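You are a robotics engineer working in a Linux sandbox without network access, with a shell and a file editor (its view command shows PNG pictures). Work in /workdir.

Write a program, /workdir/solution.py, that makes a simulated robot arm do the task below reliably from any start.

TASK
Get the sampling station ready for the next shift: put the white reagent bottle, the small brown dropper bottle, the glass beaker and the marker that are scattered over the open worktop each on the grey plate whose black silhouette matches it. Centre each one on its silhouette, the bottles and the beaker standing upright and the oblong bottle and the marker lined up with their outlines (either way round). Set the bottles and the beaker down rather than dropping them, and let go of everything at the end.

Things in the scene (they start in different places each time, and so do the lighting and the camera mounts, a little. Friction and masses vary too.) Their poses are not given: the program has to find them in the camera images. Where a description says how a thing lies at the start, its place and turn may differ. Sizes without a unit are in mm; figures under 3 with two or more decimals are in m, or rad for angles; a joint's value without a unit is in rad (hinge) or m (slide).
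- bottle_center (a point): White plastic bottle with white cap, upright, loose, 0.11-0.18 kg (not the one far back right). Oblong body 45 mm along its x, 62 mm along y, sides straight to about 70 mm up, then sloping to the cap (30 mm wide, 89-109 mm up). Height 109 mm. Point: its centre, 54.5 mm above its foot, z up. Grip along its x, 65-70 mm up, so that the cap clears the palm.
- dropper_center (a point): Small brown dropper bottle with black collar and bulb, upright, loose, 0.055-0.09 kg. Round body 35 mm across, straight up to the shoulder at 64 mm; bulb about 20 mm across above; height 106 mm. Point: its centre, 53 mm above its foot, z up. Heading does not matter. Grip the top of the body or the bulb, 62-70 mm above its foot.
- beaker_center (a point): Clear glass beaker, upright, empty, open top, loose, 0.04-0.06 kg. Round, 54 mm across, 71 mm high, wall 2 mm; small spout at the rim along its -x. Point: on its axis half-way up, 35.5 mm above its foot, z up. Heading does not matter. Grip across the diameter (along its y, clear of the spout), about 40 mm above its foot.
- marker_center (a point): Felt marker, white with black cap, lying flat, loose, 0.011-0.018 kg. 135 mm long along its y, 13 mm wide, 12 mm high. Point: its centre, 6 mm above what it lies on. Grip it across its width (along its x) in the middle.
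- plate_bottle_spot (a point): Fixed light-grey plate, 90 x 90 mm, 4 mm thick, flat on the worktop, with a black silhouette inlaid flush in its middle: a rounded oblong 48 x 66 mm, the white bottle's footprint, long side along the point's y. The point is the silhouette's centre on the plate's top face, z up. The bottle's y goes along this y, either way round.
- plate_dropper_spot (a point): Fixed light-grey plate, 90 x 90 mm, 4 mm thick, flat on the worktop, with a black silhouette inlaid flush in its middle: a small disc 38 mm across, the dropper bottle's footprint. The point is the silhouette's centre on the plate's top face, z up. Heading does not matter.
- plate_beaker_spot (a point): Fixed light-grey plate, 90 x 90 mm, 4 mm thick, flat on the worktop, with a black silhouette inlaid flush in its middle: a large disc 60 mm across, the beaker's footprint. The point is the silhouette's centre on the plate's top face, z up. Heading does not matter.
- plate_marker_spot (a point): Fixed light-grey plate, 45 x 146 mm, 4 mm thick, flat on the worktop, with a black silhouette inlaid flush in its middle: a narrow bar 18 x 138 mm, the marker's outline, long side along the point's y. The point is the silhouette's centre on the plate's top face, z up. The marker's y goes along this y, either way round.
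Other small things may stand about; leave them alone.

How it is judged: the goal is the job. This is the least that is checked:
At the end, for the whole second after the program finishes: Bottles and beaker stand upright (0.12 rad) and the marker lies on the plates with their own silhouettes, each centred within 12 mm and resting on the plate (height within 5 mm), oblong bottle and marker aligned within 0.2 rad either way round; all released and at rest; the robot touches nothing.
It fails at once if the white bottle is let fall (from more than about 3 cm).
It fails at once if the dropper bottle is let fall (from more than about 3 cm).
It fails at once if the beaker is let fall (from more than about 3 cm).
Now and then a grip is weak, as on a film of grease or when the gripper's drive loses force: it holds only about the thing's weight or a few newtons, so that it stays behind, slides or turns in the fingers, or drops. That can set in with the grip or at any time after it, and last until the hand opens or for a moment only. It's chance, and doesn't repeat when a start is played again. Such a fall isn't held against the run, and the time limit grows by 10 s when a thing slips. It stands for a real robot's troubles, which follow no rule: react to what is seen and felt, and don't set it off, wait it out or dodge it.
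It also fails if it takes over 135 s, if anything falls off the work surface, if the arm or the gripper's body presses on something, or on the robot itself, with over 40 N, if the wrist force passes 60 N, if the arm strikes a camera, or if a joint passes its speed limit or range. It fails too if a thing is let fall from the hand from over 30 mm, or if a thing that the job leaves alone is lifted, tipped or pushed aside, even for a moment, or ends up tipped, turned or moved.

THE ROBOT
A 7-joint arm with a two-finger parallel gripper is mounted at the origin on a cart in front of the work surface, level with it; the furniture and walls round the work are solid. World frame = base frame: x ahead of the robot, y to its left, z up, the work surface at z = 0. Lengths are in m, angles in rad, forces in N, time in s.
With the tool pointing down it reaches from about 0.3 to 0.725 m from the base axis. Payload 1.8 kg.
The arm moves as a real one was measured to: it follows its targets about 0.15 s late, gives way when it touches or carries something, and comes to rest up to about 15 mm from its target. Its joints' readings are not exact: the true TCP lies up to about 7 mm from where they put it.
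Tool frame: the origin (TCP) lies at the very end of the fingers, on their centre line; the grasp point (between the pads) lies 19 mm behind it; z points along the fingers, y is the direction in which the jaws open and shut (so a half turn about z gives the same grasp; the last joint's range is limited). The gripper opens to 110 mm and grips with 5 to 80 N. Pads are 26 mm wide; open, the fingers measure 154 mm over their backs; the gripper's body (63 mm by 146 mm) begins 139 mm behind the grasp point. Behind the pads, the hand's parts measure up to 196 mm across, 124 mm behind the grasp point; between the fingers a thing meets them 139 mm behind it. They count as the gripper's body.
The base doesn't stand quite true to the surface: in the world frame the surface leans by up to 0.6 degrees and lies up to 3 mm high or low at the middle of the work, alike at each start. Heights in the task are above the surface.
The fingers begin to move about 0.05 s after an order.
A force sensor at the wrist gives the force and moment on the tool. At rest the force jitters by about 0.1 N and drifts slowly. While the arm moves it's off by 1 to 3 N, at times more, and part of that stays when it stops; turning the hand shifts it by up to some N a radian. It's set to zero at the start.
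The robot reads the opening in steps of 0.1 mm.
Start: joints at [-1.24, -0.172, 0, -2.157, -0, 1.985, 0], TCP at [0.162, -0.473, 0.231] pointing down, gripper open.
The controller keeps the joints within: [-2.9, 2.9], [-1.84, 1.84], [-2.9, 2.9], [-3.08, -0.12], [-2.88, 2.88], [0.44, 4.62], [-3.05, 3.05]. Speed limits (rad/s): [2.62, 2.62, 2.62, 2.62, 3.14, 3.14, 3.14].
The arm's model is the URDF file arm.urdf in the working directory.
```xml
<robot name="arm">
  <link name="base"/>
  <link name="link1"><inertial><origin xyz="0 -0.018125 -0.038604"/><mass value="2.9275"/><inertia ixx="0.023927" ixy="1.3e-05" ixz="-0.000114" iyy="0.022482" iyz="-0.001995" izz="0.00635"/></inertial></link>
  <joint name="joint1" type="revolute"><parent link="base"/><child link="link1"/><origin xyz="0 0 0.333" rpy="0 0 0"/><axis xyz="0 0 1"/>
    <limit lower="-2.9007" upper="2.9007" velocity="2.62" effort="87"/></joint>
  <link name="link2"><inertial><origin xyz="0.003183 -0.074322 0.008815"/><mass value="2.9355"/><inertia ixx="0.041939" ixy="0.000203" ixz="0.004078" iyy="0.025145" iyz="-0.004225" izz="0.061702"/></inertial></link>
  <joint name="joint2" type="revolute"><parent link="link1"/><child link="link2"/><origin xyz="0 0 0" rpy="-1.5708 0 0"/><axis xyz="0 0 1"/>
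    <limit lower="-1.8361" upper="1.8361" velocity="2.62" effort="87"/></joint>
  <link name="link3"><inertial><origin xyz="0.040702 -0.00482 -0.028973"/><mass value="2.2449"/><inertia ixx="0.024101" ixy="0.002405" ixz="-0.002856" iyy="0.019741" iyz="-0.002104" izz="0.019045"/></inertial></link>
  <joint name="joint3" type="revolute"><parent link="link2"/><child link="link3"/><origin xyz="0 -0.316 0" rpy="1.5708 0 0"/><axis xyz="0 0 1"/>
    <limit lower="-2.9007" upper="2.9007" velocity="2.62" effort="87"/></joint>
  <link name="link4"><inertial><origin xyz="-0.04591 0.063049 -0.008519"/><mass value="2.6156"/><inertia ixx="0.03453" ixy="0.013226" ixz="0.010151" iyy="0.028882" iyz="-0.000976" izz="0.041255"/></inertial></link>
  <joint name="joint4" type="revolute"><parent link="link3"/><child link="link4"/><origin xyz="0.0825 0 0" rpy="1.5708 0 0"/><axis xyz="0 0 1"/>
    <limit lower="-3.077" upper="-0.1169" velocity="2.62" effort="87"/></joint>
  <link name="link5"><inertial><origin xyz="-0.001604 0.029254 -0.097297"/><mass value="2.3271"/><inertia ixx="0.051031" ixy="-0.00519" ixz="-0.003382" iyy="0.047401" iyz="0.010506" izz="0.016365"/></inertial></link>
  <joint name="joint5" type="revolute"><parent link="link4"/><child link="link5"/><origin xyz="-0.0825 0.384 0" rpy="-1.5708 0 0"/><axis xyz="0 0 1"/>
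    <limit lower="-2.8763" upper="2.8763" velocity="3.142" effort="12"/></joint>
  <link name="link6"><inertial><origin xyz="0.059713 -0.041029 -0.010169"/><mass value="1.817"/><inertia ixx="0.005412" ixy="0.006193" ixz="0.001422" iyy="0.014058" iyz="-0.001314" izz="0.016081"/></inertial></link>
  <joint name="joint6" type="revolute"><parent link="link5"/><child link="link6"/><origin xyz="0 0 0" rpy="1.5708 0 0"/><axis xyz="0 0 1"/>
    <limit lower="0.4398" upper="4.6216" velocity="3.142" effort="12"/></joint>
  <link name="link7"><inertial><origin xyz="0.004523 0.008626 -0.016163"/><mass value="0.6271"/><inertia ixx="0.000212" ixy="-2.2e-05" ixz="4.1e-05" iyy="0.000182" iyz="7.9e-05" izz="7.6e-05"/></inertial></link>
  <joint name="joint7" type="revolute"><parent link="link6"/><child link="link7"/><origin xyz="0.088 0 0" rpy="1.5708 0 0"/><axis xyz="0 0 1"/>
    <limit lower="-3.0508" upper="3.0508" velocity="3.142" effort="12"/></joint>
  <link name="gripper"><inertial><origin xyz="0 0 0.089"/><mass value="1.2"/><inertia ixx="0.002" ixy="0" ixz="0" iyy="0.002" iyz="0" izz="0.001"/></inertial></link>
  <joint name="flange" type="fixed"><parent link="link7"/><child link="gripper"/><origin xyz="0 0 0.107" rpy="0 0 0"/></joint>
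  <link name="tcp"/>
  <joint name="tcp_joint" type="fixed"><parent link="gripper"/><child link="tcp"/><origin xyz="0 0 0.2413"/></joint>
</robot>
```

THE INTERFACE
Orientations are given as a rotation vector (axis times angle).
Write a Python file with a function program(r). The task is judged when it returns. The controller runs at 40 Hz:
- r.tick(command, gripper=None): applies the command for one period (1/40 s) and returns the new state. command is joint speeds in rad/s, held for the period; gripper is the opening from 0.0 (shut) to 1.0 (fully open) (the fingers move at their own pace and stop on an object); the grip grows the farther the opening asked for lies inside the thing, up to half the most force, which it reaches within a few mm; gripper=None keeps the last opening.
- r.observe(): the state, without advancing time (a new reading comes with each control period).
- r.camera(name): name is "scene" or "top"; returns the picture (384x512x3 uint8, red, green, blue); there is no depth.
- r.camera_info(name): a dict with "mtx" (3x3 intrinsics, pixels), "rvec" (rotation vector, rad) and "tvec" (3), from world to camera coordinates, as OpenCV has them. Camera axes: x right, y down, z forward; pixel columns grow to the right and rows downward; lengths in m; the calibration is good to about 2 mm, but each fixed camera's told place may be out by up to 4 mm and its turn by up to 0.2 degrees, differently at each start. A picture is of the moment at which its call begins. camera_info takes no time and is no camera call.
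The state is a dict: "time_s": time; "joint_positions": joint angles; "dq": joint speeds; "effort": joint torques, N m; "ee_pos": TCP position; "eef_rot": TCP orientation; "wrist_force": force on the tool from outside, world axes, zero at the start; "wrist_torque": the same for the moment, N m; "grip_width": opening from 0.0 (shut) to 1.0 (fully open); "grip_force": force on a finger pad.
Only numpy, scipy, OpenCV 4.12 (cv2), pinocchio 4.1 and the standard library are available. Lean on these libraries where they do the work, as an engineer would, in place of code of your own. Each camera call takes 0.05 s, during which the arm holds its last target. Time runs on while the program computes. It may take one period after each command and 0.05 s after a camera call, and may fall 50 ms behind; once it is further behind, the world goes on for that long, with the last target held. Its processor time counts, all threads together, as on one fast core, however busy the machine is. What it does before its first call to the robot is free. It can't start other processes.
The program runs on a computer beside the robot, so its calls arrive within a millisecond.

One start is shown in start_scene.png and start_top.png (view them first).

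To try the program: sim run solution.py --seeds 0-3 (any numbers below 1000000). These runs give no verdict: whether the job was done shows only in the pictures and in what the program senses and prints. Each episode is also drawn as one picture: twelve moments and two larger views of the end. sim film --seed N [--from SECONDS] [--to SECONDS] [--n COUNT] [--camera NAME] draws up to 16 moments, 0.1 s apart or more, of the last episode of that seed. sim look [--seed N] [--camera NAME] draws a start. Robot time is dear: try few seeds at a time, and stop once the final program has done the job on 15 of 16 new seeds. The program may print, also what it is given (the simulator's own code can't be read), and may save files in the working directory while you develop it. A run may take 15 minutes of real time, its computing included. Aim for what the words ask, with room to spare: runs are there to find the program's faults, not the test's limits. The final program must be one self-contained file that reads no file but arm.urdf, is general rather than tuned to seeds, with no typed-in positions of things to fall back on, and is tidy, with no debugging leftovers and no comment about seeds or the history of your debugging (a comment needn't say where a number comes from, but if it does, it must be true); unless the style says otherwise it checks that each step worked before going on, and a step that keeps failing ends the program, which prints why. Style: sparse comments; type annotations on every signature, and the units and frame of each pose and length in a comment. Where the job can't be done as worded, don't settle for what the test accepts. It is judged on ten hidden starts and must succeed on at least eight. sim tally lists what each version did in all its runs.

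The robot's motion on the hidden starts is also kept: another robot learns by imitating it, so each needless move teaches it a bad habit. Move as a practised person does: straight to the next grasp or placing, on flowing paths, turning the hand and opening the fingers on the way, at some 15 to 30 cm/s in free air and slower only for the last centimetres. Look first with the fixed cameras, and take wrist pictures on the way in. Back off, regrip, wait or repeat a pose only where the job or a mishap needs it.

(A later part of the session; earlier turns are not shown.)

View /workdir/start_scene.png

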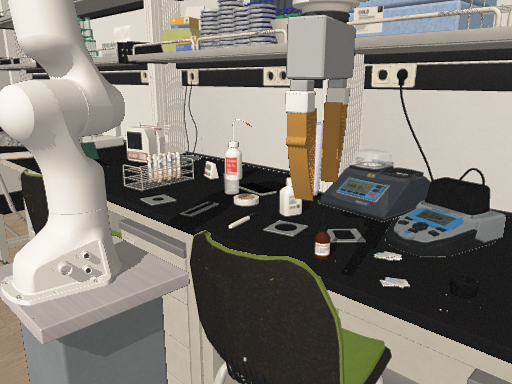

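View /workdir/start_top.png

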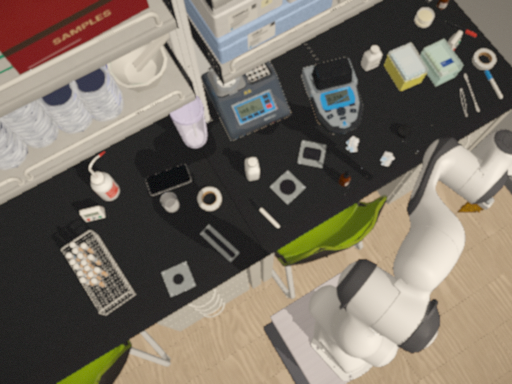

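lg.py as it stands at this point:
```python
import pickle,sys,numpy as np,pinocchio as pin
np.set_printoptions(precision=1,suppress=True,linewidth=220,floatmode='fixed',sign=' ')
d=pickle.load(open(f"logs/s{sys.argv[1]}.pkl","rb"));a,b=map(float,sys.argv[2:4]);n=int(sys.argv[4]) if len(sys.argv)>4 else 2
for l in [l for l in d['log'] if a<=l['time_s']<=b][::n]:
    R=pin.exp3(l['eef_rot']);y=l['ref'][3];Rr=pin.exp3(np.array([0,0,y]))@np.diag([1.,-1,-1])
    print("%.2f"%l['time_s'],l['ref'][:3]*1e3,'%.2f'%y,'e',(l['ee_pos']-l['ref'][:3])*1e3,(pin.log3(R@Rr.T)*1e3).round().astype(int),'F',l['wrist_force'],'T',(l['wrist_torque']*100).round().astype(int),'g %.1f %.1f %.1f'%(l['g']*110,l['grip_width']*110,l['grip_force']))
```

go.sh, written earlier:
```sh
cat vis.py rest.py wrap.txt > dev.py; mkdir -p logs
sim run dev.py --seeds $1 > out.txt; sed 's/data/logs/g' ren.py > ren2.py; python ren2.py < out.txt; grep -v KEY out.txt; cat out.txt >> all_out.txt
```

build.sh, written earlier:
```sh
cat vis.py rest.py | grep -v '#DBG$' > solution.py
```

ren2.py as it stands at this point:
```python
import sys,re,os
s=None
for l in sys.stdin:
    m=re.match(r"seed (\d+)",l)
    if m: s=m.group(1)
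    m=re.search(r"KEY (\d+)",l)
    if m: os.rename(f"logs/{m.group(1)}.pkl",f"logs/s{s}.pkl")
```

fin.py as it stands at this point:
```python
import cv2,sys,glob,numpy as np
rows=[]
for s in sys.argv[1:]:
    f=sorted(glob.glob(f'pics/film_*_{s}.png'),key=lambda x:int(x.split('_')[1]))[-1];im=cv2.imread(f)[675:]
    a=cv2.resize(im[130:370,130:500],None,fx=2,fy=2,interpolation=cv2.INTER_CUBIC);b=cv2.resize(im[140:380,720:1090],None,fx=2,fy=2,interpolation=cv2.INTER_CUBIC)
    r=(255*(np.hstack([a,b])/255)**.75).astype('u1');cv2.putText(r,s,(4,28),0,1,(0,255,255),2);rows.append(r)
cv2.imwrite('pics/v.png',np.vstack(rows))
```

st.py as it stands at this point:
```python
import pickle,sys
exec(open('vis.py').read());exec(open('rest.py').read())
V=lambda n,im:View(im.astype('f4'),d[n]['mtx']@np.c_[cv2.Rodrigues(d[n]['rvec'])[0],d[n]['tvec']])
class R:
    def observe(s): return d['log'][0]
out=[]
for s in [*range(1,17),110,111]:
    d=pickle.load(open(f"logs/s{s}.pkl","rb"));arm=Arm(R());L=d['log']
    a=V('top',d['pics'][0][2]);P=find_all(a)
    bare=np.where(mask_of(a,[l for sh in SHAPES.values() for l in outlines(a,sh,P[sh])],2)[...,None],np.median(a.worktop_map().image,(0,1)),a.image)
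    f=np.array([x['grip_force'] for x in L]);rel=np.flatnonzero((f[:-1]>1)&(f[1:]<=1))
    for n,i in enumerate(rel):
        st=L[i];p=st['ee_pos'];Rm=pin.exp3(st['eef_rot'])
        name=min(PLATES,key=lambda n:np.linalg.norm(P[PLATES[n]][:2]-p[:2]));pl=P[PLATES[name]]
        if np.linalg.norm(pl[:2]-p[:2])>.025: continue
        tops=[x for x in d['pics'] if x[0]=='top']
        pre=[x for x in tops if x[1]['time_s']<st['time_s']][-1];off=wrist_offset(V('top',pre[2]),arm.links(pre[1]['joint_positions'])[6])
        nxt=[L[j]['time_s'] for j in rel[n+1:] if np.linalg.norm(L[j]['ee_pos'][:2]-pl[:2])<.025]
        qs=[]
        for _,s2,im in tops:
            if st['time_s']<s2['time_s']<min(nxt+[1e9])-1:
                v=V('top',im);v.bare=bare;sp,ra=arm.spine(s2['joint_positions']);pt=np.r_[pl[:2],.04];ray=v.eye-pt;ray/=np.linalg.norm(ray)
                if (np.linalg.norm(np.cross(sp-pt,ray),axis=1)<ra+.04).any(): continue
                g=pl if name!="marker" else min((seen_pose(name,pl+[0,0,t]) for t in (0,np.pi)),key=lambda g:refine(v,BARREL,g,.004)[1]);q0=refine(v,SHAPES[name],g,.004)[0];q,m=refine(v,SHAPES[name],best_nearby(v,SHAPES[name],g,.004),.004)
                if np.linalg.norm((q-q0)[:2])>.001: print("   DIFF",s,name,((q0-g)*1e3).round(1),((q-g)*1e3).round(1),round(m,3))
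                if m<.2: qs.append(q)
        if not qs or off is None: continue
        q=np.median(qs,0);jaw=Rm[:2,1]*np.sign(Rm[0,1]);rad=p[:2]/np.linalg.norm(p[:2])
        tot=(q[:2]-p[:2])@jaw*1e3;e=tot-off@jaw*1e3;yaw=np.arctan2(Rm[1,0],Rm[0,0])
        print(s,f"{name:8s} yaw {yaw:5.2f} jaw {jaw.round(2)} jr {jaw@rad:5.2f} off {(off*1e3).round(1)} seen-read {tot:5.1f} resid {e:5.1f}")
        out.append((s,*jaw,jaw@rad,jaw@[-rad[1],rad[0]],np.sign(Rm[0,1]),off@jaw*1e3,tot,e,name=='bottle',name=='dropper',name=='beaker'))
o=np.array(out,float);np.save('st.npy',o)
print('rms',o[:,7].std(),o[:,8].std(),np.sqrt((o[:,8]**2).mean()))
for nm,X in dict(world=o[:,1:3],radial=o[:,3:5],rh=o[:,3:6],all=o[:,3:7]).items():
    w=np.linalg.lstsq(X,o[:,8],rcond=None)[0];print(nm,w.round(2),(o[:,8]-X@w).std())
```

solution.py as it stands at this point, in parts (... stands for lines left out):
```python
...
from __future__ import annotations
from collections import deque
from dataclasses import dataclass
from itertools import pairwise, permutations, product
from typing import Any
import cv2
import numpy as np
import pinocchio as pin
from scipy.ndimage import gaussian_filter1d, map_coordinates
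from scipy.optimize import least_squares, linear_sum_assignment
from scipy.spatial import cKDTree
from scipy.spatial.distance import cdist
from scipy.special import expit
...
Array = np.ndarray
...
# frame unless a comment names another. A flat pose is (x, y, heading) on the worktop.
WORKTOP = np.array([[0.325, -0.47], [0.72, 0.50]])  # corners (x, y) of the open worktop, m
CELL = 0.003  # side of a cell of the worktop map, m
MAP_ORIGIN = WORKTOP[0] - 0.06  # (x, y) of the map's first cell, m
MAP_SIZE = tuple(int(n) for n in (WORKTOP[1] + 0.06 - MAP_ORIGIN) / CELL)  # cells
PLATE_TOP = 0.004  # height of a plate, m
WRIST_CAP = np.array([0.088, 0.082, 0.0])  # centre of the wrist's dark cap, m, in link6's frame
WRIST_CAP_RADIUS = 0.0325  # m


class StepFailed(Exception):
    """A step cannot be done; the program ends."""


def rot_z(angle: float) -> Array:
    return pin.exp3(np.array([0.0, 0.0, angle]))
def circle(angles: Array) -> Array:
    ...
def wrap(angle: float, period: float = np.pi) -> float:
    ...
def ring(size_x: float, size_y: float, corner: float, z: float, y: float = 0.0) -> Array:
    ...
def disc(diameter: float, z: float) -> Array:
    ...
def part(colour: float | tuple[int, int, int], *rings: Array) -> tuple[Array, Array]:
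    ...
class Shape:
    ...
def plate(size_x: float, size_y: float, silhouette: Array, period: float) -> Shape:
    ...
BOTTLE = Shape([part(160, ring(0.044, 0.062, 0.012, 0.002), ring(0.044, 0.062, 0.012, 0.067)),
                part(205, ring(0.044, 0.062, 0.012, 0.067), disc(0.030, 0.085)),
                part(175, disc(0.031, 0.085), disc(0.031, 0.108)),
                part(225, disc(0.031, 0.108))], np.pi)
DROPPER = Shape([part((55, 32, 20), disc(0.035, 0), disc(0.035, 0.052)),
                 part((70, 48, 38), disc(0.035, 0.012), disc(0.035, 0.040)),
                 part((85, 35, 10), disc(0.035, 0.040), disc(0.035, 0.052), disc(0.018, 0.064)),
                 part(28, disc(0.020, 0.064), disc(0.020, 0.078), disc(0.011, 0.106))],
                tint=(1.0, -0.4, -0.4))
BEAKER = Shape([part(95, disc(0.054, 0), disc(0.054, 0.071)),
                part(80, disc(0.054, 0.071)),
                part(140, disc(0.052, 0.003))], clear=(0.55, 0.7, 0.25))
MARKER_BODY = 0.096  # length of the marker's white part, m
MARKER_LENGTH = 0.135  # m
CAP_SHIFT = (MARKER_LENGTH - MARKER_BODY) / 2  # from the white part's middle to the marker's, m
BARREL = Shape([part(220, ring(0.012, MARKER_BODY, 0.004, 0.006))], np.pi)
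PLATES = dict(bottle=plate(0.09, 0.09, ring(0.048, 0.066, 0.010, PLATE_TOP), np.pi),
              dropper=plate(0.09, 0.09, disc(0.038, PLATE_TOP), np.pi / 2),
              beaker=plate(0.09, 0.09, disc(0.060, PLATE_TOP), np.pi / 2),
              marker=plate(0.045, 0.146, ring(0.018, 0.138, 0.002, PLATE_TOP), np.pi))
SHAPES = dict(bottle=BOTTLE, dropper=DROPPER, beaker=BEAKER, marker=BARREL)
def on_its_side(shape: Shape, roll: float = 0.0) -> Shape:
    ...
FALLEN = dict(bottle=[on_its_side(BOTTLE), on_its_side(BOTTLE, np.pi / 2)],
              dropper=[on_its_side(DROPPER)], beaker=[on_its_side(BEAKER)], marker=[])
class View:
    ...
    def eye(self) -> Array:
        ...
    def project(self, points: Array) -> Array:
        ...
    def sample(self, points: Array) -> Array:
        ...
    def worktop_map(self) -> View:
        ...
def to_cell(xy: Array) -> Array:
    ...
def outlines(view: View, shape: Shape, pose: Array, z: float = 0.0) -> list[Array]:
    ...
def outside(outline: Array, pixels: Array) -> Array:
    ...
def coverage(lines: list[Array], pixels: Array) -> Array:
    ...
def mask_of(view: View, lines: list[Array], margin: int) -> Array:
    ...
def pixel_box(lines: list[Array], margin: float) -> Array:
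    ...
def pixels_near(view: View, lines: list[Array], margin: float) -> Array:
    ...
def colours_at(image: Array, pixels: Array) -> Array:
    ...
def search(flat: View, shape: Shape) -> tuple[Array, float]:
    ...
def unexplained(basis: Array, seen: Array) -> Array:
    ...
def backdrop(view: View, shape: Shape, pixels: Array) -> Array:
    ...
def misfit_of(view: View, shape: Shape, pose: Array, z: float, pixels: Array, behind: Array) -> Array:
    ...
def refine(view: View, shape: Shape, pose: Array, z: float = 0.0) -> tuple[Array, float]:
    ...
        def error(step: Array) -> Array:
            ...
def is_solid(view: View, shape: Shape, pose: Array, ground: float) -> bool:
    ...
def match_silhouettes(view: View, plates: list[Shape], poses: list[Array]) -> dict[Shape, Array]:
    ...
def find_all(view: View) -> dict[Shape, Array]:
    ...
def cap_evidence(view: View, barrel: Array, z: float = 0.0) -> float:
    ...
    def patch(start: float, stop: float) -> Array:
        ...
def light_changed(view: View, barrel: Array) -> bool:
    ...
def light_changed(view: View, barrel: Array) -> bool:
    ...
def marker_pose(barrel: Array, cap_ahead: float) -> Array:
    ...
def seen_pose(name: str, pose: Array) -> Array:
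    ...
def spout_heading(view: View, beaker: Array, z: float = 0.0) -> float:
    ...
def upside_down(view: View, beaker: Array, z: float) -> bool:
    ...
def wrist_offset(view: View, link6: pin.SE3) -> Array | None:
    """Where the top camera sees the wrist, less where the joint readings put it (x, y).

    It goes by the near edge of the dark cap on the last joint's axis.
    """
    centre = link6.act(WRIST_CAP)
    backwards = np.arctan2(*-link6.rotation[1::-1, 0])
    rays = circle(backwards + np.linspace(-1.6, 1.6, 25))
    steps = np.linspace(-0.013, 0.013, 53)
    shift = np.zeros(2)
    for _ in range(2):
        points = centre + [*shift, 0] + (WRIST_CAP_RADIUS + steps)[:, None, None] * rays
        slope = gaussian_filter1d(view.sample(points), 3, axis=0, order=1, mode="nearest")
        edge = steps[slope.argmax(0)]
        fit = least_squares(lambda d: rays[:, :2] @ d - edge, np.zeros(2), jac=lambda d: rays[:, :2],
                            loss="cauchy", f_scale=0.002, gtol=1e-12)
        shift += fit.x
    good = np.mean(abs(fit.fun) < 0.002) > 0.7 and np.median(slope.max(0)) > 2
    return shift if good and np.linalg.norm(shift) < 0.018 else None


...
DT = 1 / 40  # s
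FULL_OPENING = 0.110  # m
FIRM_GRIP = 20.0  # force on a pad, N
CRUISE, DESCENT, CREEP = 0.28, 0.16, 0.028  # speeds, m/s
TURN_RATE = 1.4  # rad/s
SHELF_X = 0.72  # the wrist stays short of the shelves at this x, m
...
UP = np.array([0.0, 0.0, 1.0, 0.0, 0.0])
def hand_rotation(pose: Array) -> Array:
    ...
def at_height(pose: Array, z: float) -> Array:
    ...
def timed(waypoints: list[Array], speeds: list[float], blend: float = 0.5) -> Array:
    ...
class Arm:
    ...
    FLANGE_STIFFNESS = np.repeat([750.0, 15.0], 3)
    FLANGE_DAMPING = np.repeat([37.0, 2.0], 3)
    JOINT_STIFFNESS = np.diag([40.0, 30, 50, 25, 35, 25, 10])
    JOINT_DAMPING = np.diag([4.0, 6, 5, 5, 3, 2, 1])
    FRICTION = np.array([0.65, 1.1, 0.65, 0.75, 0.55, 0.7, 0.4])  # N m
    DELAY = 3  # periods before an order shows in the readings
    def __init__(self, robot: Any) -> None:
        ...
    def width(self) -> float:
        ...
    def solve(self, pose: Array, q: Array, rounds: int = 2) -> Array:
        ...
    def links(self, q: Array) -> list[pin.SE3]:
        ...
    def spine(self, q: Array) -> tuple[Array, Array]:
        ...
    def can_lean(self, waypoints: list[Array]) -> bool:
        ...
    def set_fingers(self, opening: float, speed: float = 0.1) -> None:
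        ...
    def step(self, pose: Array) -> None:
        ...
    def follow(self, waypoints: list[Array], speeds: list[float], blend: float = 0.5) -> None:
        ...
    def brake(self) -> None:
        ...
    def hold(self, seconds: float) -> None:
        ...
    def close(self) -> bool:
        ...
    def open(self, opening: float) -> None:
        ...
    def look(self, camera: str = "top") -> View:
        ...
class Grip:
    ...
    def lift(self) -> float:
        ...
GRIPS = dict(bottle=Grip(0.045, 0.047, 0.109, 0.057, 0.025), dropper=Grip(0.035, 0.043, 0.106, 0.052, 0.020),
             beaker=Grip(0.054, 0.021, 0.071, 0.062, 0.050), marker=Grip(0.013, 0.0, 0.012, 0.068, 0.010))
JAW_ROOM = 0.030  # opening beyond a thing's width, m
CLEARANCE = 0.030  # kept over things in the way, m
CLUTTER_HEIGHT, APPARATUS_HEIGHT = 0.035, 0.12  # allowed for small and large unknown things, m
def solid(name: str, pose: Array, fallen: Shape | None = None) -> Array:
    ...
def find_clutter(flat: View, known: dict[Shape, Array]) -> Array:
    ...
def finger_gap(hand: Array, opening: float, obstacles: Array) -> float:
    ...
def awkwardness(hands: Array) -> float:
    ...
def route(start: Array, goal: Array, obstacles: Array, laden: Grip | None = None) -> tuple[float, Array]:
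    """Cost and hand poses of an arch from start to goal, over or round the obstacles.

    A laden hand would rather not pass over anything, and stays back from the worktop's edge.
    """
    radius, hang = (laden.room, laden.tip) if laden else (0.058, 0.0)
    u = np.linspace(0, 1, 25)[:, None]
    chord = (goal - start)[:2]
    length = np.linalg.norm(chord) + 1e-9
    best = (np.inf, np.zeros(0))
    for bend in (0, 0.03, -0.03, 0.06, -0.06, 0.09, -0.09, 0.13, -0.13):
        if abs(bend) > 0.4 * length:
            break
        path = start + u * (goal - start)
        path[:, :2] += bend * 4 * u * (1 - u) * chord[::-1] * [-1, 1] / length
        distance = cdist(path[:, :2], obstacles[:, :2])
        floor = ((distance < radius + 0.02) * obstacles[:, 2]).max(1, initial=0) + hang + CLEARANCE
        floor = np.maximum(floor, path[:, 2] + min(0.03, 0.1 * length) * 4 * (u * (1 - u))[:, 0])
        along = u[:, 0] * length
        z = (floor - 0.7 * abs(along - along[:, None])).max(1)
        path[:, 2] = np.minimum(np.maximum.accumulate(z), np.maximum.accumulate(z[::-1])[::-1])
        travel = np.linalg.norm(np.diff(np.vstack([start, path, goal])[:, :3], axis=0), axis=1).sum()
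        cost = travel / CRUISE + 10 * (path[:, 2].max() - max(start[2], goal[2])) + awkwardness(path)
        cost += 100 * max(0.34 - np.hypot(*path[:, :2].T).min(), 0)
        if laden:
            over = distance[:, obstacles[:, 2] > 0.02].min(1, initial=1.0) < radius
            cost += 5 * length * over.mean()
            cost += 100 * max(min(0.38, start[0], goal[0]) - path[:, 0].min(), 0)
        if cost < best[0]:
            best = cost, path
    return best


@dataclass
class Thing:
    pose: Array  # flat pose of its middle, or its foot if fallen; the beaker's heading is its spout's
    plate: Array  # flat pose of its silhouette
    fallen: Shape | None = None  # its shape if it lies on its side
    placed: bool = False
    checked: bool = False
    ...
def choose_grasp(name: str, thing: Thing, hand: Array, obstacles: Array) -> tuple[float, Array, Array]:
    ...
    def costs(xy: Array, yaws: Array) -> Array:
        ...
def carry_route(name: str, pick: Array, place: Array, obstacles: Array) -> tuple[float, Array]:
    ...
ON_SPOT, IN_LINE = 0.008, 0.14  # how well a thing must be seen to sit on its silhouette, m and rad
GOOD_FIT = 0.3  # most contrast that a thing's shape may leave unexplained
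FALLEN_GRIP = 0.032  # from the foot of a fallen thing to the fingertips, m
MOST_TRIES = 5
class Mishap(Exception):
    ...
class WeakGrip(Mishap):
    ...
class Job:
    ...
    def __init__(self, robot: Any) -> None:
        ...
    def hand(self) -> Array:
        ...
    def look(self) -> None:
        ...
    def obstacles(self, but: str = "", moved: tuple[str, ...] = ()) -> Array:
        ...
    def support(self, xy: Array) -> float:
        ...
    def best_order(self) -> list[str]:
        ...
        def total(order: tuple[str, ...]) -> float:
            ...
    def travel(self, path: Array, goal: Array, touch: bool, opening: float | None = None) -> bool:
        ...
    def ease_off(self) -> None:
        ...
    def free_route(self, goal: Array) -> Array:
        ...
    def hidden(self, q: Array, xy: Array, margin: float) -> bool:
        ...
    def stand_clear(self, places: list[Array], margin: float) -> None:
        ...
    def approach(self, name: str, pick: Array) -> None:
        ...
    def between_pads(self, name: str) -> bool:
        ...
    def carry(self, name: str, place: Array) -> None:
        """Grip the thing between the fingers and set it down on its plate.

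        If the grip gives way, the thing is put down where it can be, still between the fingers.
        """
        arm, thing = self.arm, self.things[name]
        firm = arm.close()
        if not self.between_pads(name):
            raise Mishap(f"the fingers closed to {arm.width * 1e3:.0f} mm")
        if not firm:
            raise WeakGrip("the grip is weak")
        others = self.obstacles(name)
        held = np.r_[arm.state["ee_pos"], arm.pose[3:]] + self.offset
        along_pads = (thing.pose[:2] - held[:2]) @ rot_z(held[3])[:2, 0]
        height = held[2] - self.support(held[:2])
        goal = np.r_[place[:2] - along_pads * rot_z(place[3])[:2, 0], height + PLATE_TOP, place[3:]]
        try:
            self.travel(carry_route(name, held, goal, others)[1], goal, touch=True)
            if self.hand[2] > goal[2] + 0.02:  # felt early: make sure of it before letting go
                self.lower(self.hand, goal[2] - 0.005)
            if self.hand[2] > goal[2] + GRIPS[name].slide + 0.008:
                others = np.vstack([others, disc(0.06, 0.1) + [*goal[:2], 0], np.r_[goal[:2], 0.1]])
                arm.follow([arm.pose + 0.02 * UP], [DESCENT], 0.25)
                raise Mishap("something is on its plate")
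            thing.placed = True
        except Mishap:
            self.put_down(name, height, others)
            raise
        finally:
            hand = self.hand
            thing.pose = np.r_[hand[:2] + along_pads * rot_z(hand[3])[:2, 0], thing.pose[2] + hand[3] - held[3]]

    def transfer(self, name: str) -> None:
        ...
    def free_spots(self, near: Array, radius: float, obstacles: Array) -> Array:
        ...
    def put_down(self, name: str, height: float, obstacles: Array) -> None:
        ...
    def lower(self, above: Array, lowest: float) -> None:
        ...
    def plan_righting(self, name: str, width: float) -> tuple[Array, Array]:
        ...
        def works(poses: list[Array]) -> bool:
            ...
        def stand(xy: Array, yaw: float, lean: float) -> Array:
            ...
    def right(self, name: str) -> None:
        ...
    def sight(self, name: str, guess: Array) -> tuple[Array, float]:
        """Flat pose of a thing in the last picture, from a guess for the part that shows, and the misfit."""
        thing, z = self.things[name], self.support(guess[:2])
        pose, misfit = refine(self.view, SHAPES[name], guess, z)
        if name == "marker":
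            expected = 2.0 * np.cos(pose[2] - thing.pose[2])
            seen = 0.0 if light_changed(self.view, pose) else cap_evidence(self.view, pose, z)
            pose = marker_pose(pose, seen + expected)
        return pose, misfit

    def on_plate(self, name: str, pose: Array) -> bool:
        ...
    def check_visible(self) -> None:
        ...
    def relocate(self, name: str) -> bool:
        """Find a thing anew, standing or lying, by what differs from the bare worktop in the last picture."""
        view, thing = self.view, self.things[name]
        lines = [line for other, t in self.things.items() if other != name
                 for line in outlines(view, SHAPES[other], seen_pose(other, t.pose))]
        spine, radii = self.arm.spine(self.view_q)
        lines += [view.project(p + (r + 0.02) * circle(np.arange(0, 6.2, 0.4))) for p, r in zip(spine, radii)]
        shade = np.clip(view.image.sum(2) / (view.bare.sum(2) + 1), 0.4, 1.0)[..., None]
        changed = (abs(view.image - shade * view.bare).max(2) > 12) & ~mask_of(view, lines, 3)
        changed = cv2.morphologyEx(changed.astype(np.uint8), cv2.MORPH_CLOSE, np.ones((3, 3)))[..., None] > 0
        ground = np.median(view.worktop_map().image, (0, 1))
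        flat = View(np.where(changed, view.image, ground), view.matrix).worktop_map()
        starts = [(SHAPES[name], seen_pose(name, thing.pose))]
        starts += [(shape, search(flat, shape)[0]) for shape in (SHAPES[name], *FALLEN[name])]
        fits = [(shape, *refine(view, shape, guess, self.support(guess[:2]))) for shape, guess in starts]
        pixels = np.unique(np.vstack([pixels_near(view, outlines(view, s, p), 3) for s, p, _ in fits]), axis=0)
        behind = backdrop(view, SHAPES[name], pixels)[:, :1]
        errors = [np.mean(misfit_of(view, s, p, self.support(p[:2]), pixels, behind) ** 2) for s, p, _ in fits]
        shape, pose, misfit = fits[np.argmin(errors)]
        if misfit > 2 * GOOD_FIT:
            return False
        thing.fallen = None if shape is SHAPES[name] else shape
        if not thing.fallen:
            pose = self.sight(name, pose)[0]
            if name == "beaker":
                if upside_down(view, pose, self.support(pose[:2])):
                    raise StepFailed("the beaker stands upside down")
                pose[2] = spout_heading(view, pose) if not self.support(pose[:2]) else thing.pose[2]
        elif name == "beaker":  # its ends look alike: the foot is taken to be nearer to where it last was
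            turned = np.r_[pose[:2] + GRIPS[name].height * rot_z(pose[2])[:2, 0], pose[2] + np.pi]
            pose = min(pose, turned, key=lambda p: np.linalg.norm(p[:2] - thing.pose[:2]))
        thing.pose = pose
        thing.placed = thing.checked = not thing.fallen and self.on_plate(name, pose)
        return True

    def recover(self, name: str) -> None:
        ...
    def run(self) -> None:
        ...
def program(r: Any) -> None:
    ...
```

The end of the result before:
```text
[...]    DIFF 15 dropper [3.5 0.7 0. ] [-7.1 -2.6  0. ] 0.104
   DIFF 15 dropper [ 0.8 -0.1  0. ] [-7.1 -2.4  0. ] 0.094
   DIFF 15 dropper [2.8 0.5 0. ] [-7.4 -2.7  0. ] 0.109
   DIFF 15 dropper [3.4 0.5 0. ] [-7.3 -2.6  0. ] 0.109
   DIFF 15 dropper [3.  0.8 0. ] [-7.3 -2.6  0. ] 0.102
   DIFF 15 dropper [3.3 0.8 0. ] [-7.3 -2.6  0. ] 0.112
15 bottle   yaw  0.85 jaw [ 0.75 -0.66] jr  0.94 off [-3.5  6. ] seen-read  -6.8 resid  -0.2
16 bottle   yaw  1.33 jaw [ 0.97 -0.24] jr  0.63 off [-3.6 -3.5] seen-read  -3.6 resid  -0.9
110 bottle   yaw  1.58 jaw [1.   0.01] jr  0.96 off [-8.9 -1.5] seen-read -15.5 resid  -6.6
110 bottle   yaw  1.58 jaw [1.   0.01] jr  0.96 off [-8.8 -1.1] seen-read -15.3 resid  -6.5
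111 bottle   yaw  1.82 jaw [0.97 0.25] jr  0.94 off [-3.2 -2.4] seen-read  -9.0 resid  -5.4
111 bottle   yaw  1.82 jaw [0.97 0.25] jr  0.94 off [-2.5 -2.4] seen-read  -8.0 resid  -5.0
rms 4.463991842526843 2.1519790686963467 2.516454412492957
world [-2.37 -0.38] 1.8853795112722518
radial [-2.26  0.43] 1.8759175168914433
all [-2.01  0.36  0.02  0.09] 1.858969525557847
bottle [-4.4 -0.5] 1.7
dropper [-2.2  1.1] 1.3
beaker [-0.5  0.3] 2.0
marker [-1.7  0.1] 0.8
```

```bash
cd /workdir && cat > bc4.py <<'E'
import pickle,sys
exec(open('vis.py').read())
V=lambda n,im:View(im.astype('f4'),d[n]['mtx']@np.c_[cv2.Rodrigues(d[n]['rvec'])[0],d[n]['tvec']])
ims=[]
def crop(v,p,dr=(),S=37):
    c=v.project(np.r_[p[:2],.04]).round();k=380/S
    im=cv2.resize((255*(cv2.getRectSubPix(v.image,(S,S),tuple(c))/255)**.7).astype('u1'),(380,380),interpolation=cv2.INTER_CUBIC)
    for sh,q,z,col in dr:
        for l in outlines(v,sh,q,z)[::3 if sh is DROPPER else 1]: cv2.polylines(im,[(((l-c+S//2+.5)*k-.5)*16).astype('i4')],True,col,1,cv2.LINE_AA,4)
    ims.append(im)
for s in (15,12):
    d=pickle.load(open(f"logs/s{s}.pkl","rb"))
    a=V('top',d['pics'][0][2]);P=find_all(a);pl=P[PLATES['dropper']]
    bare=np.where(mask_of(a,[l for sh in SHAPES.values() for l in outlines(a,sh,P[sh])],2)[...,None],np.median(a.worktop_map().image,(0,1)),a.image)
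    v=V('top',d['pics'][-1][2]);v.bare=bare
    q0,m0=refine(v,DROPPER,pl,.004);q1,m1=refine(v,DROPPER,best_nearby(v,DROPPER,pl,.004),.004);print(q0-pl,m0,q1-pl,m1)
    crop(v,pl);crop(v,pl,[(DROPPER,q0,.004,(0,255,0))]);crop(v,pl,[(DROPPER,q1,.004,(255,0,0))])
    crop(V('scene',d['pics'][1][2]),pl,[(PLATES['dropper'],pl,0,(0,255,0))],61)
    crop(V('scene',d['pics'][-2][2]),pl,[(DROPPER,pl,.004,(0,255,0))],61)
cv2.imwrite('pics/v.png',np.vstack([np.hstack(ims[i:i+5]) for i in (0,5)])[...,::-1])
E
python bc4.py
```

View /workdir/pics/v.png

```text
[0.00329683 0.00080797 0.        ] 0.2598865653049815 [-0.00727663 -0.00260706  0.        ] 0.11201211988893994
[-0.00164214  0.00249901  0.        ] 0.09071074282848554 [-0.00164214  0.00249901  0.        ] 0.09071074282848554
```

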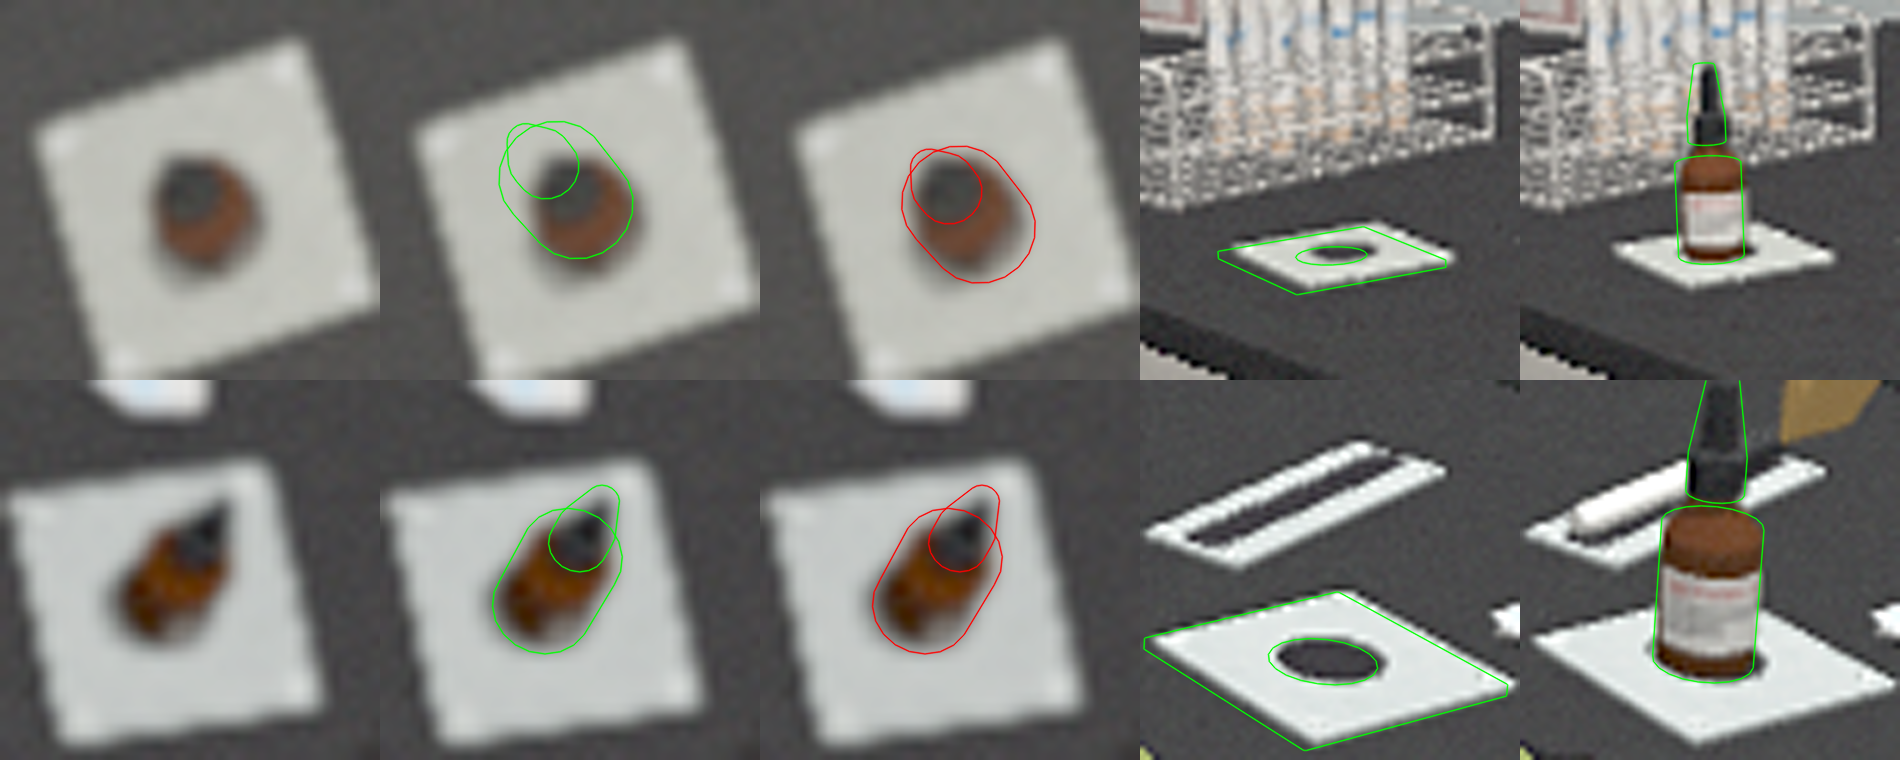

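```bash
cd /workdir && python - <<'E'
s=open('st.py').read()
s=s.replace("name=='beaker'))","name=='beaker',*p[:2],*(p[:2]-a.eye[:2]),yaw,pre[1]['ee_pos'][2]))")
open('st.py','w').write(s)
E
python st.py >/dev/null; python - <<'E'
import numpy as np
o=np.load('/workdir/st.npy');o=o[o[:,11]==0]
jaw=o[:,1:3];nad=(jaw*o[:,14:16]).sum(1);y=o[:,8];r=np.hypot(o[:,12],o[:,13]);jr=o[:,3];jt=o[:,4];b=o[:,9]
F=dict(jr=jr,jt=jt,nad=nad,jr_r=jr*(r-.55),jr_y=jr*o[:,13],bot=jr*b,off=o[:,6],hand=o[:,5],jx=jaw[:,0],jy=jaw[:,1])
for c in (['jr'],['jx'],['jr','nad'],['jr','jr_r'],['jr','jr_y'],['jr','bot'],['jr','off'],['jr','hand'],['jr','jt'],['jr','nad','bot'],['jr','nad','bot','jr_r','off']):
    X=np.array([F[k] for k in c]).T;w=np.linalg.lstsq(X,y,rcond=None)[0];e=y-X@w
    print(c,w.round(2),(np.sqrt(np.diag(np.linalg.inv(X.T@X)))*e.std()).round(2),e.std().round(2),abs(e).max().round(1))
for x in o[np.argsort(y)][:10]:print(x[[0,3,8,9,12,13,16,17]].round(2))
E
python lg.py 14 23 25.2 4;python lg.py 14 20.5 21.7 4
```

```text
['jr'] [-3.33] [0.31] 1.54 4.1
['jx'] [-2.96] [0.32] 1.69 5.0
['jr', 'nad'] [-3.42  0.16] [0.69 1.13] 1.54 4.1
['jr', 'jr_r'] [-3.34  3.67] [0.31 4.39] 1.53 4.0
['jr', 'jr_y'] [-3.07 -4.17] [0.3  1.27] 1.42 3.2
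['jr', 'bot'] [-2.23 -2.01] [0.43 0.57] 1.4 4.5
['jr', 'off'] [-3.02  0.11] [0.37 0.07] 1.51 4.4
['jr', 'hand'] [-3.26 -0.38] [0.31 0.2 ] 1.5 4.3
['jr', 'jt'] [-3.25  0.38] [0.31 0.27] 1.52 4.2
['jr', 'nad', 'bot'] [-2.22 -0.01 -2.01] [0.71 1.03 0.57] 1.4 4.5
['jr', 'nad', 'bot', 'jr_r', 'off'] [-2.04  0.27 -2.07  5.73  0.1 ] [0.7  1.07 0.56 3.98 0.07] 1.35 4.7
[14.    1.   -7.43  1.    0.43  0.29  2.15  0.09]
[ 1.10e+02  9.60e-01 -6.62e+00  1.00e+00  5.80e-01  1.80e-01  1.58e+00
  8.00e-02]
[ 1.10e+02  9.60e-01 -6.46e+00  1.00e+00  5.80e-01  1.80e-01  1.58e+00
  9.00e-02]
[15.    0.57 -5.76  0.    0.45  0.36 -1.87  0.08]
[ 1.11e+02  9.40e-01 -5.39e+00  1.00e+00  4.40e-01 -4.00e-02  1.82e+00
  8.00e-02]
[ 1.11e+02  9.40e-01 -4.96e+00  1.00e+00  4.40e-01 -4.00e-02  1.82e+00
  9.00e-02]
[ 5.    0.71 -4.4   1.    0.42  0.19  1.21  0.08]
[13.    0.76 -3.88  1.    0.55  0.19 -1.95  0.08]
[ 3.    0.98 -3.7   1.    0.46 -0.01 -1.41  0.08]
[ 1.    1.   -3.32  1.    0.49  0.4   2.27  0.08]
23.00 [ 461.4  256.6  108.8] 1.93 e [  8.8 -15.6   2.3] [ -3   6 -92] F [ 0.4  1.2 -0.4] T [-10  10   1] g 0.0 41.1 40.0
23.10 [ 447.7  275.5  100.8] 2.05 e [  5.3 -13.9   7.0] [ -3   6 -73] F [-0.2  2.8 -0.0] T [  0  14   1] g 0.0 41.1 40.0
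23.20 [ 439.5  288.3   88.1] 2.12 e [-0.0 -8.7 11.4] [ -3   5 -38] F [-1.9  2.9 -1.0] T [ 15  21   1] g 0.0 41.1 40.0
23.35 [ 436.2  293.9   75.2] 2.15 e [-4.7 -0.6  3.1] [-2  5  8] F [-1.2  1.5 -1.5] T [ 16  17   1] g 0.0 41.1 40.0
23.45 [ 435.4  295.1   66.4] 2.15 e [-2.4 -1.3  0.4] [-3  5 11] F [-0.8  1.1 -3.0] T [ 0  2  0] g 0.0 41.1 40.0
23.55 [ 435.3  295.2   61.7] 2.15 e [-0.1 -2.3 -0.2] [-3  4  7] F [ 1.3  0.3 -2.0] T [-10  -4  -1] g 0.0 41.1 40.0
23.65 [ 435.3  295.3   58.7] 2.15 e [ 0.0 -1.9  1.3] [-3  4  8] F [ 0.4  0.7 -1.3] T [-6 -1  0] g 0.0 41.1 40.0
23.75 [ 435.2  295.3   55.9] 2.15 e [-1.0 -1.2  2.8] [-3  4  8] F [ 0.5  0.7 -1.0] T [-3  2 -1] g 0.0 41.1 40.0
23.85 [ 435.2  295.4   53.1] 2.15 e [-1.9 -0.8  2.9] [-3  4  4] F [ 0.0  0.8 -0.6] T [-3  4 -1] g 0.0 41.1 40.0
23.95 [ 435.2  295.4   50.3] 2.15 e [-2.2 -0.9  2.3] [-3  5  3] F [-0.1  0.4 -1.2] T [-7  1 -1] g 0.0 41.1 40.0
24.05 [ 435.2  295.4   47.5] 2.15 e [-2.0 -0.8  1.7] [-3  4  2] F [-0.4  0.4  3.1] T [-17  25  -3] g 0.0 41.1 40.0
24.15 [ 435.2  295.4   49.2] 2.15 e [-1.3 -0.4 -0.4] [-2  3  1] F [-0.1  0.9 -0.5] T [-10  13  -1] g 0.0 41.1 40.0
24.25 [ 435.2  295.4   49.3] 2.15 e [-1.2 -0.3 -0.1] [-2  2  1] F [ 0.4  1.0 -1.4] T [-7  7  0] g 43.9 41.1 40.0
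24.35 [ 435.2  295.4   49.3] 2.15 e [-1.4 -0.5 -0.3] [-2  3  1] F [ 0.1  0.5  0.3] T [-3  1 -1] g 52.9 45.8 0.0
24.45 [ 435.2  295.4   49.3] 2.15 e [-1.4 -0.5 -0.3] [-2  3  1] F [ 0.3  0.6 -0.0] T [-3  1 -1] g 61.9 54.2 0.0
24.55 [ 435.2  295.4   49.3] 2.15 e [-1.3 -0.4 -0.3] [-2  2  1] F [ 0.1  0.6 -0.2] T [-5  3  0] g 70.9 63.1 0.0
24.65 [ 435.2  295.4   49.4] 2.15 e [-1.2 -0.3 -0.4] [-1  2  1] F [ 0.3  0.4 -0.2] T [-4  4  0] g 75.0 72.0 0.0
24.75 [ 435.2  295.4   51.7] 2.15 e [-1.1 -0.2 -2.6] [-1  2  1] F [ 0.4  0.5 -0.5] T [-4  4 -1] g 75.0 74.7 0.0
24.85 [ 435.2  295.4   58.9] 2.15 e [-0.3  0.3 -8.1] [ 1 -1  1] F [ 0.6  0.4 -1.4] T [-10  10  -1] g 75.0 74.9 0.0
24.95 [ 435.2  295.4   71.7] 2.15 e [  1.4   1.5 -12.7] [ 4 -6  1] F [ 1.0  0.8 -1.2] T [-5  3 -1] g 75.0 75.1 0.0
25.05 [ 435.2  295.4   87.3] 2.15 e [  1.7   1.7 -13.2] [ 4 -6  1] F [ 1.5  0.9 -0.6] T [-4  4  0] g 75.0 75.1 0.0
25.15 [ 435.2  295.4  103.3] 2.15 e [  1.5   1.5 -11.1] [ 4 -6  1] F [ 0.7 -0.3 -0.1] T [-4  4 -1] g 75.0 75.1 0.0
20.50 [ 630.9  157.8   94.2] 0.94 e [-1.3  1.0 10.7] [-2  2  5] F [ 0.7  1.5 -0.2] T [ 9  8 -1] g 75.0 75.1 0.0
20.60 [ 630.9  157.8   78.2] 0.94 e [-0.8  1.3 13.4] [-1  1  5] F [ 1.1  0.4  1.0] T [ 3  5 -1] g 75.0 75.1 0.0
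20.70 [ 630.8  157.8   63.4] 0.94 e [-0.6 -0.3 13.1] [-1  0  2] F [ 0.7 -0.3  0.1] T [-2  7 -2] g 75.0 75.1 0.0
20.80 [ 630.8  157.8   52.9] 0.94 e [-0.4 -1.3  8.5] [-1  1  1] F [ 0.4  0.3 -1.5] T [-3  8 -2] g 75.0 75.1 0.0
20.90 [ 630.8  157.8   48.0] 0.94 e [-0.2 -1.2  2.7] [-1  1  1] F [ 1.0 -0.2 -1.4] T [ 0  8 -1] g 75.0 75.1 0.0
21.00 [ 630.8  157.8   47.0] 0.94 e [ 0.2 -0.7  0.0] [-1  0  1] F [ 0.6  0.6 -1.3] T [ 2  6 -1] g 75.0 75.1 0.0
21.10 [ 630.8  157.8   47.0] 0.94 e [ 0.4 -0.5  0.0] [-1  0  2] F [ 0.7  0.4 -0.2] T [ 0  8 -1] g 70.5 75.1 0.0
21.20 [ 630.8  157.8   47.0] 0.94 e [ 0.4 -0.5  0.0] [-1  0  2] F [ 0.4  0.3 -0.1] T [ 0  9 -2] g 61.5 68.9 0.0
21.30 [ 630.8  157.8   47.0] 0.94 e [ 0.4 -0.4  0.0] [-1  0  2] F [ 0.5  0.3  0.1] T [ 0  9  0] g 52.5 60.2 0.0
21.40 [ 630.8  157.8   47.0] 0.94 e [ 0.4 -0.4  0.0] [-1  0  2] F [ 0.3  0.3 -0.0] T [ 0  8 -2] g 43.5 51.2 0.0
21.50 [ 630.8  157.8   47.0] 0.94 e [ 0.4 -0.5  0.0] [ 0  0  2] F [ 0.8 -0.3  0.4] T [-16  -3  -2] g 34.5 42.3 18.3
21.60 [ 630.8  157.8   47.0] 0.94 e [ 0.5 -0.5  0.0] [ 0 -1  2] F [ 0.6  0.0  0.5] T [-7  1 -2] g 2.2 41.7 39.7
21.70 [ 630.8  157.8   47.2] 0.94 e [ 0.5 -0.5 -0.1] [ 0 -1  2] F [ 0.7 -0.1  1.3] T [-8  4 -3] g 0.0 41.1 40.0
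```

```bash
cd /workdir && python - <<'E'
def sub(f,a,b):
    s=open(f).read();assert s.count(a)==1,(f,a,s.count(a));open(f,'w').write(s.replace(a,b))
sub('vis.py','WRIST_CAP_RADIUS = 0.0325  # m\n','WRIST_CAP_RADIUS = 0.0325  # m\nTIP_BIAS = 0.0033  # the fingertips are this much nearer the base than the sighted cap suggests, m\n')
sub('vis.py','"""Where the top camera sees the wrist, less where the joint readings put it (x, y).','"""Where the top camera puts the hand, less where the joint readings put it (x, y).')
sub('vis.py','''    return shift if good and np.linalg.norm(shift) < 0.018 else None''','''    return shift + TIP_BIAS * rot_z(backwards)[:2, 0] if good and np.linalg.norm(shift) < 0.018 else None''')
sub('rest.py','''        pose, misfit = refine(self.view, SHAPES[name], guess, z)
''','''        pose, misfit = refine(self.view, SHAPES[name], best_nearby(self.view, SHAPES[name], guess, z), z)
''')
sub('rest.py','''    placed: bool = False
''','''    miss: Array | None = None  # (x, y) at which it was seen, less where the hand had set it down
    placed: bool = False
''')
sub('rest.py','''height + PLATE_TOP, place[3:]]
''','''height + PLATE_TOP, place[3:]]
        if thing.miss is not None:  # a miss across the jaws would recur; one along the pads cancels
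            jaws = rot_z(place[3])[:2, 1]
            goal[:2] -= (thing.miss @ jaws) * jaws
''')
sub('rest.py','''        thing.pose = pose
        thing.placed = thing.checked''','''        miss = pose[:2] - thing.pose[:2]
        thing.miss = miss if thing.placed and np.linalg.norm(miss) < 2 * ON_SPOT else None
        thing.pose = pose
        thing.placed = thing.checked''')
E
bash build.sh; awk 'length>112{print FILENAME":"NR": "length": "$0}' solution.py; bash go.sh 110 | grep -v offset;  bash go.sh 14-15 | grep -v offset
```

```text
seed 110: ran (29.4 s, 0.45 s of it while the program computed)
  peaks (forces smoothed over 0.04 s; joint_speed as a share of its limit): {'wrist_N': 9.52, 'joint_speed': 0.45}
  printed:
       t 4.7 grip beaker w 50.5 f 40.0 at [483.2 182.8  19.4] [ 0.3  0.1 -1.6]
       t 7.2 down beaker w 50.5 f 40.0 err [ 1.2  0.2 -0.7]
       t 11.0 grip marker w 9.9 f 40.0 at [599.5 -43.5   6.7] [ 1.1 -0.2  0.3]
       t 13.6 down marker w 9.9 f 40.0 err [-0.  -0.6 -0.2]
       check beaker [ 3.2 -1.6] 0.018 -0.426 True
       t 16.9 grip dropper w 29.6 f 40.0 at [ 627.1 -255.7   43.4] [ 0.3 -0.6  0.4]
       t 20.4 down dropper w 29.6 f 40.0 err [ 0.3  0.7 -0.6]
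       check marker [-2.3 -0.6] 0.022 -0.01 True
       t 23.8 grip bottle w 42.1 f 39.5 at [457.9 367.5  45.5] [ 0.2 -0.2 -1.5]
       t 26.0 down bottle w 42.0 f 39.7 err [-1.6  0.1  1.1]
       check bottle [-5.1  1.9] 0.02 -0.086 True
       check dropper [-0.1  0.1] 0.068 -0.163 True
    All four things are on their plates.
seed 110 drawn, picture: /workdir/pics/film_98_110.png
1 run
seed 14: ran (27.72 s, 0.44 s of it while the program computed)
  peaks (forces smoothed over 0.04 s; joint_speed as a share of its limit): {'wrist_N': 11.67, 'joint_speed': 0.4}
  printed:
       t 4.0 grip marker w 9.9 f 40.0 at [ 418.8 -138.3    5. ] [ 1.7 -1.   0.5]
       t 6.3 down marker w 9.9 f 40.0 err [2.7 0.4 2.5]
       t 9.3 grip beaker w 50.9 f 40.0 at [446.6  -5.   20.4] [ 0.1 -0.4 -0.6]
       t 11.8 down beaker w 50.9 f 40.0 err [ 0.1 -0.1  0.9]
       check marker [1.9 0.4] 0.034 0.002 True
       t 15.1 grip dropper w 29.7 f 40.0 at [ 584.9 -209.5   43.2] [-0.1 -0.7  0.2]
       t 18.5 down dropper w 29.7 f 40.0 err [ 1.   1.6 -0.2]
       check dropper [0.5 1.5] 0.051 1.395 True
       check beaker [ 2.1 -2.3] 0.049 -0.16 True
       t 21.7 grip bottle w 41.7 f 39.7 at [634.4 158.2  47.1] [ 0.5 -0.5  0.1]
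       t 24.2 down bottle w 41.7 f 39.8 err [-1.4 -0.1 -1.6]
       check bottle [-2.6 -2.6] 0.018 -0.088 True
    All four things are on their plates.
seed 15: ran (29.47 s, 0.47 s of it while the program computed)
  peaks (forces smoothed over 0.04 s; joint_speed as a share of its limit): {'wrist_N': 8.93, 'joint_speed': 0.6}
  printed:
       t 4.1 grip beaker w 51.0 f 40.0 at [484.4 -47.6  19.6] [ 0.3 -0.1 -1.4]
       t 6.1 down beaker w 51.0 f 40.0 err [ 0.6 -0.4 -0.5]
       t 9.5 grip dropper w 29.4 f 40.0 at [620.6  13.7  43.1] [0.2 0.4 0.1]
       t 12.4 down dropper w 29.4 f 40.0 err [-0.4 -0.3 -1.3]
       check dropper [-5.6 -0.5] 0.107 -1.45 True
       t 16.7 grip marker w 9.9 f 40.0 at [597.6 108.5   6.2] [1.5 0.2 0.1]
       t 16.8 SLIP w 11.5 f 4.9 at [597.6 108.5   6.2]
    marker: the grip gave way; gripping it anew
       t 17.8 grip marker w 8.6 f 39.9 at [596.9 108.6   4.2] [0.8 0.2 2.9]
       t 19.9 down marker w 8.5 f 40.0 err [0.3 1.6 1.3]
       check marker [0.3 2.3] 0.028 -0.017 True
       t 23.1 grip bottle w 41.4 f 39.8 at [473.8 158.5  45. ] [-0.3 -0.1 -2. ]
       t 26.0 down bottle w 41.4 f 39.8 err [-0.8  0.   3. ]
       check bottle [ 1.2 -1.1] 0.024 -0.059 True
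       check beaker [-0.1 -3.4] 0.064 -1.089 True
    All four things are on their plates.
seed 14 drawn, picture: /workdir/pics/film_100_14.png
seed 15 drawn, picture: /workdir/pics/film_100_15.png
2 run
```

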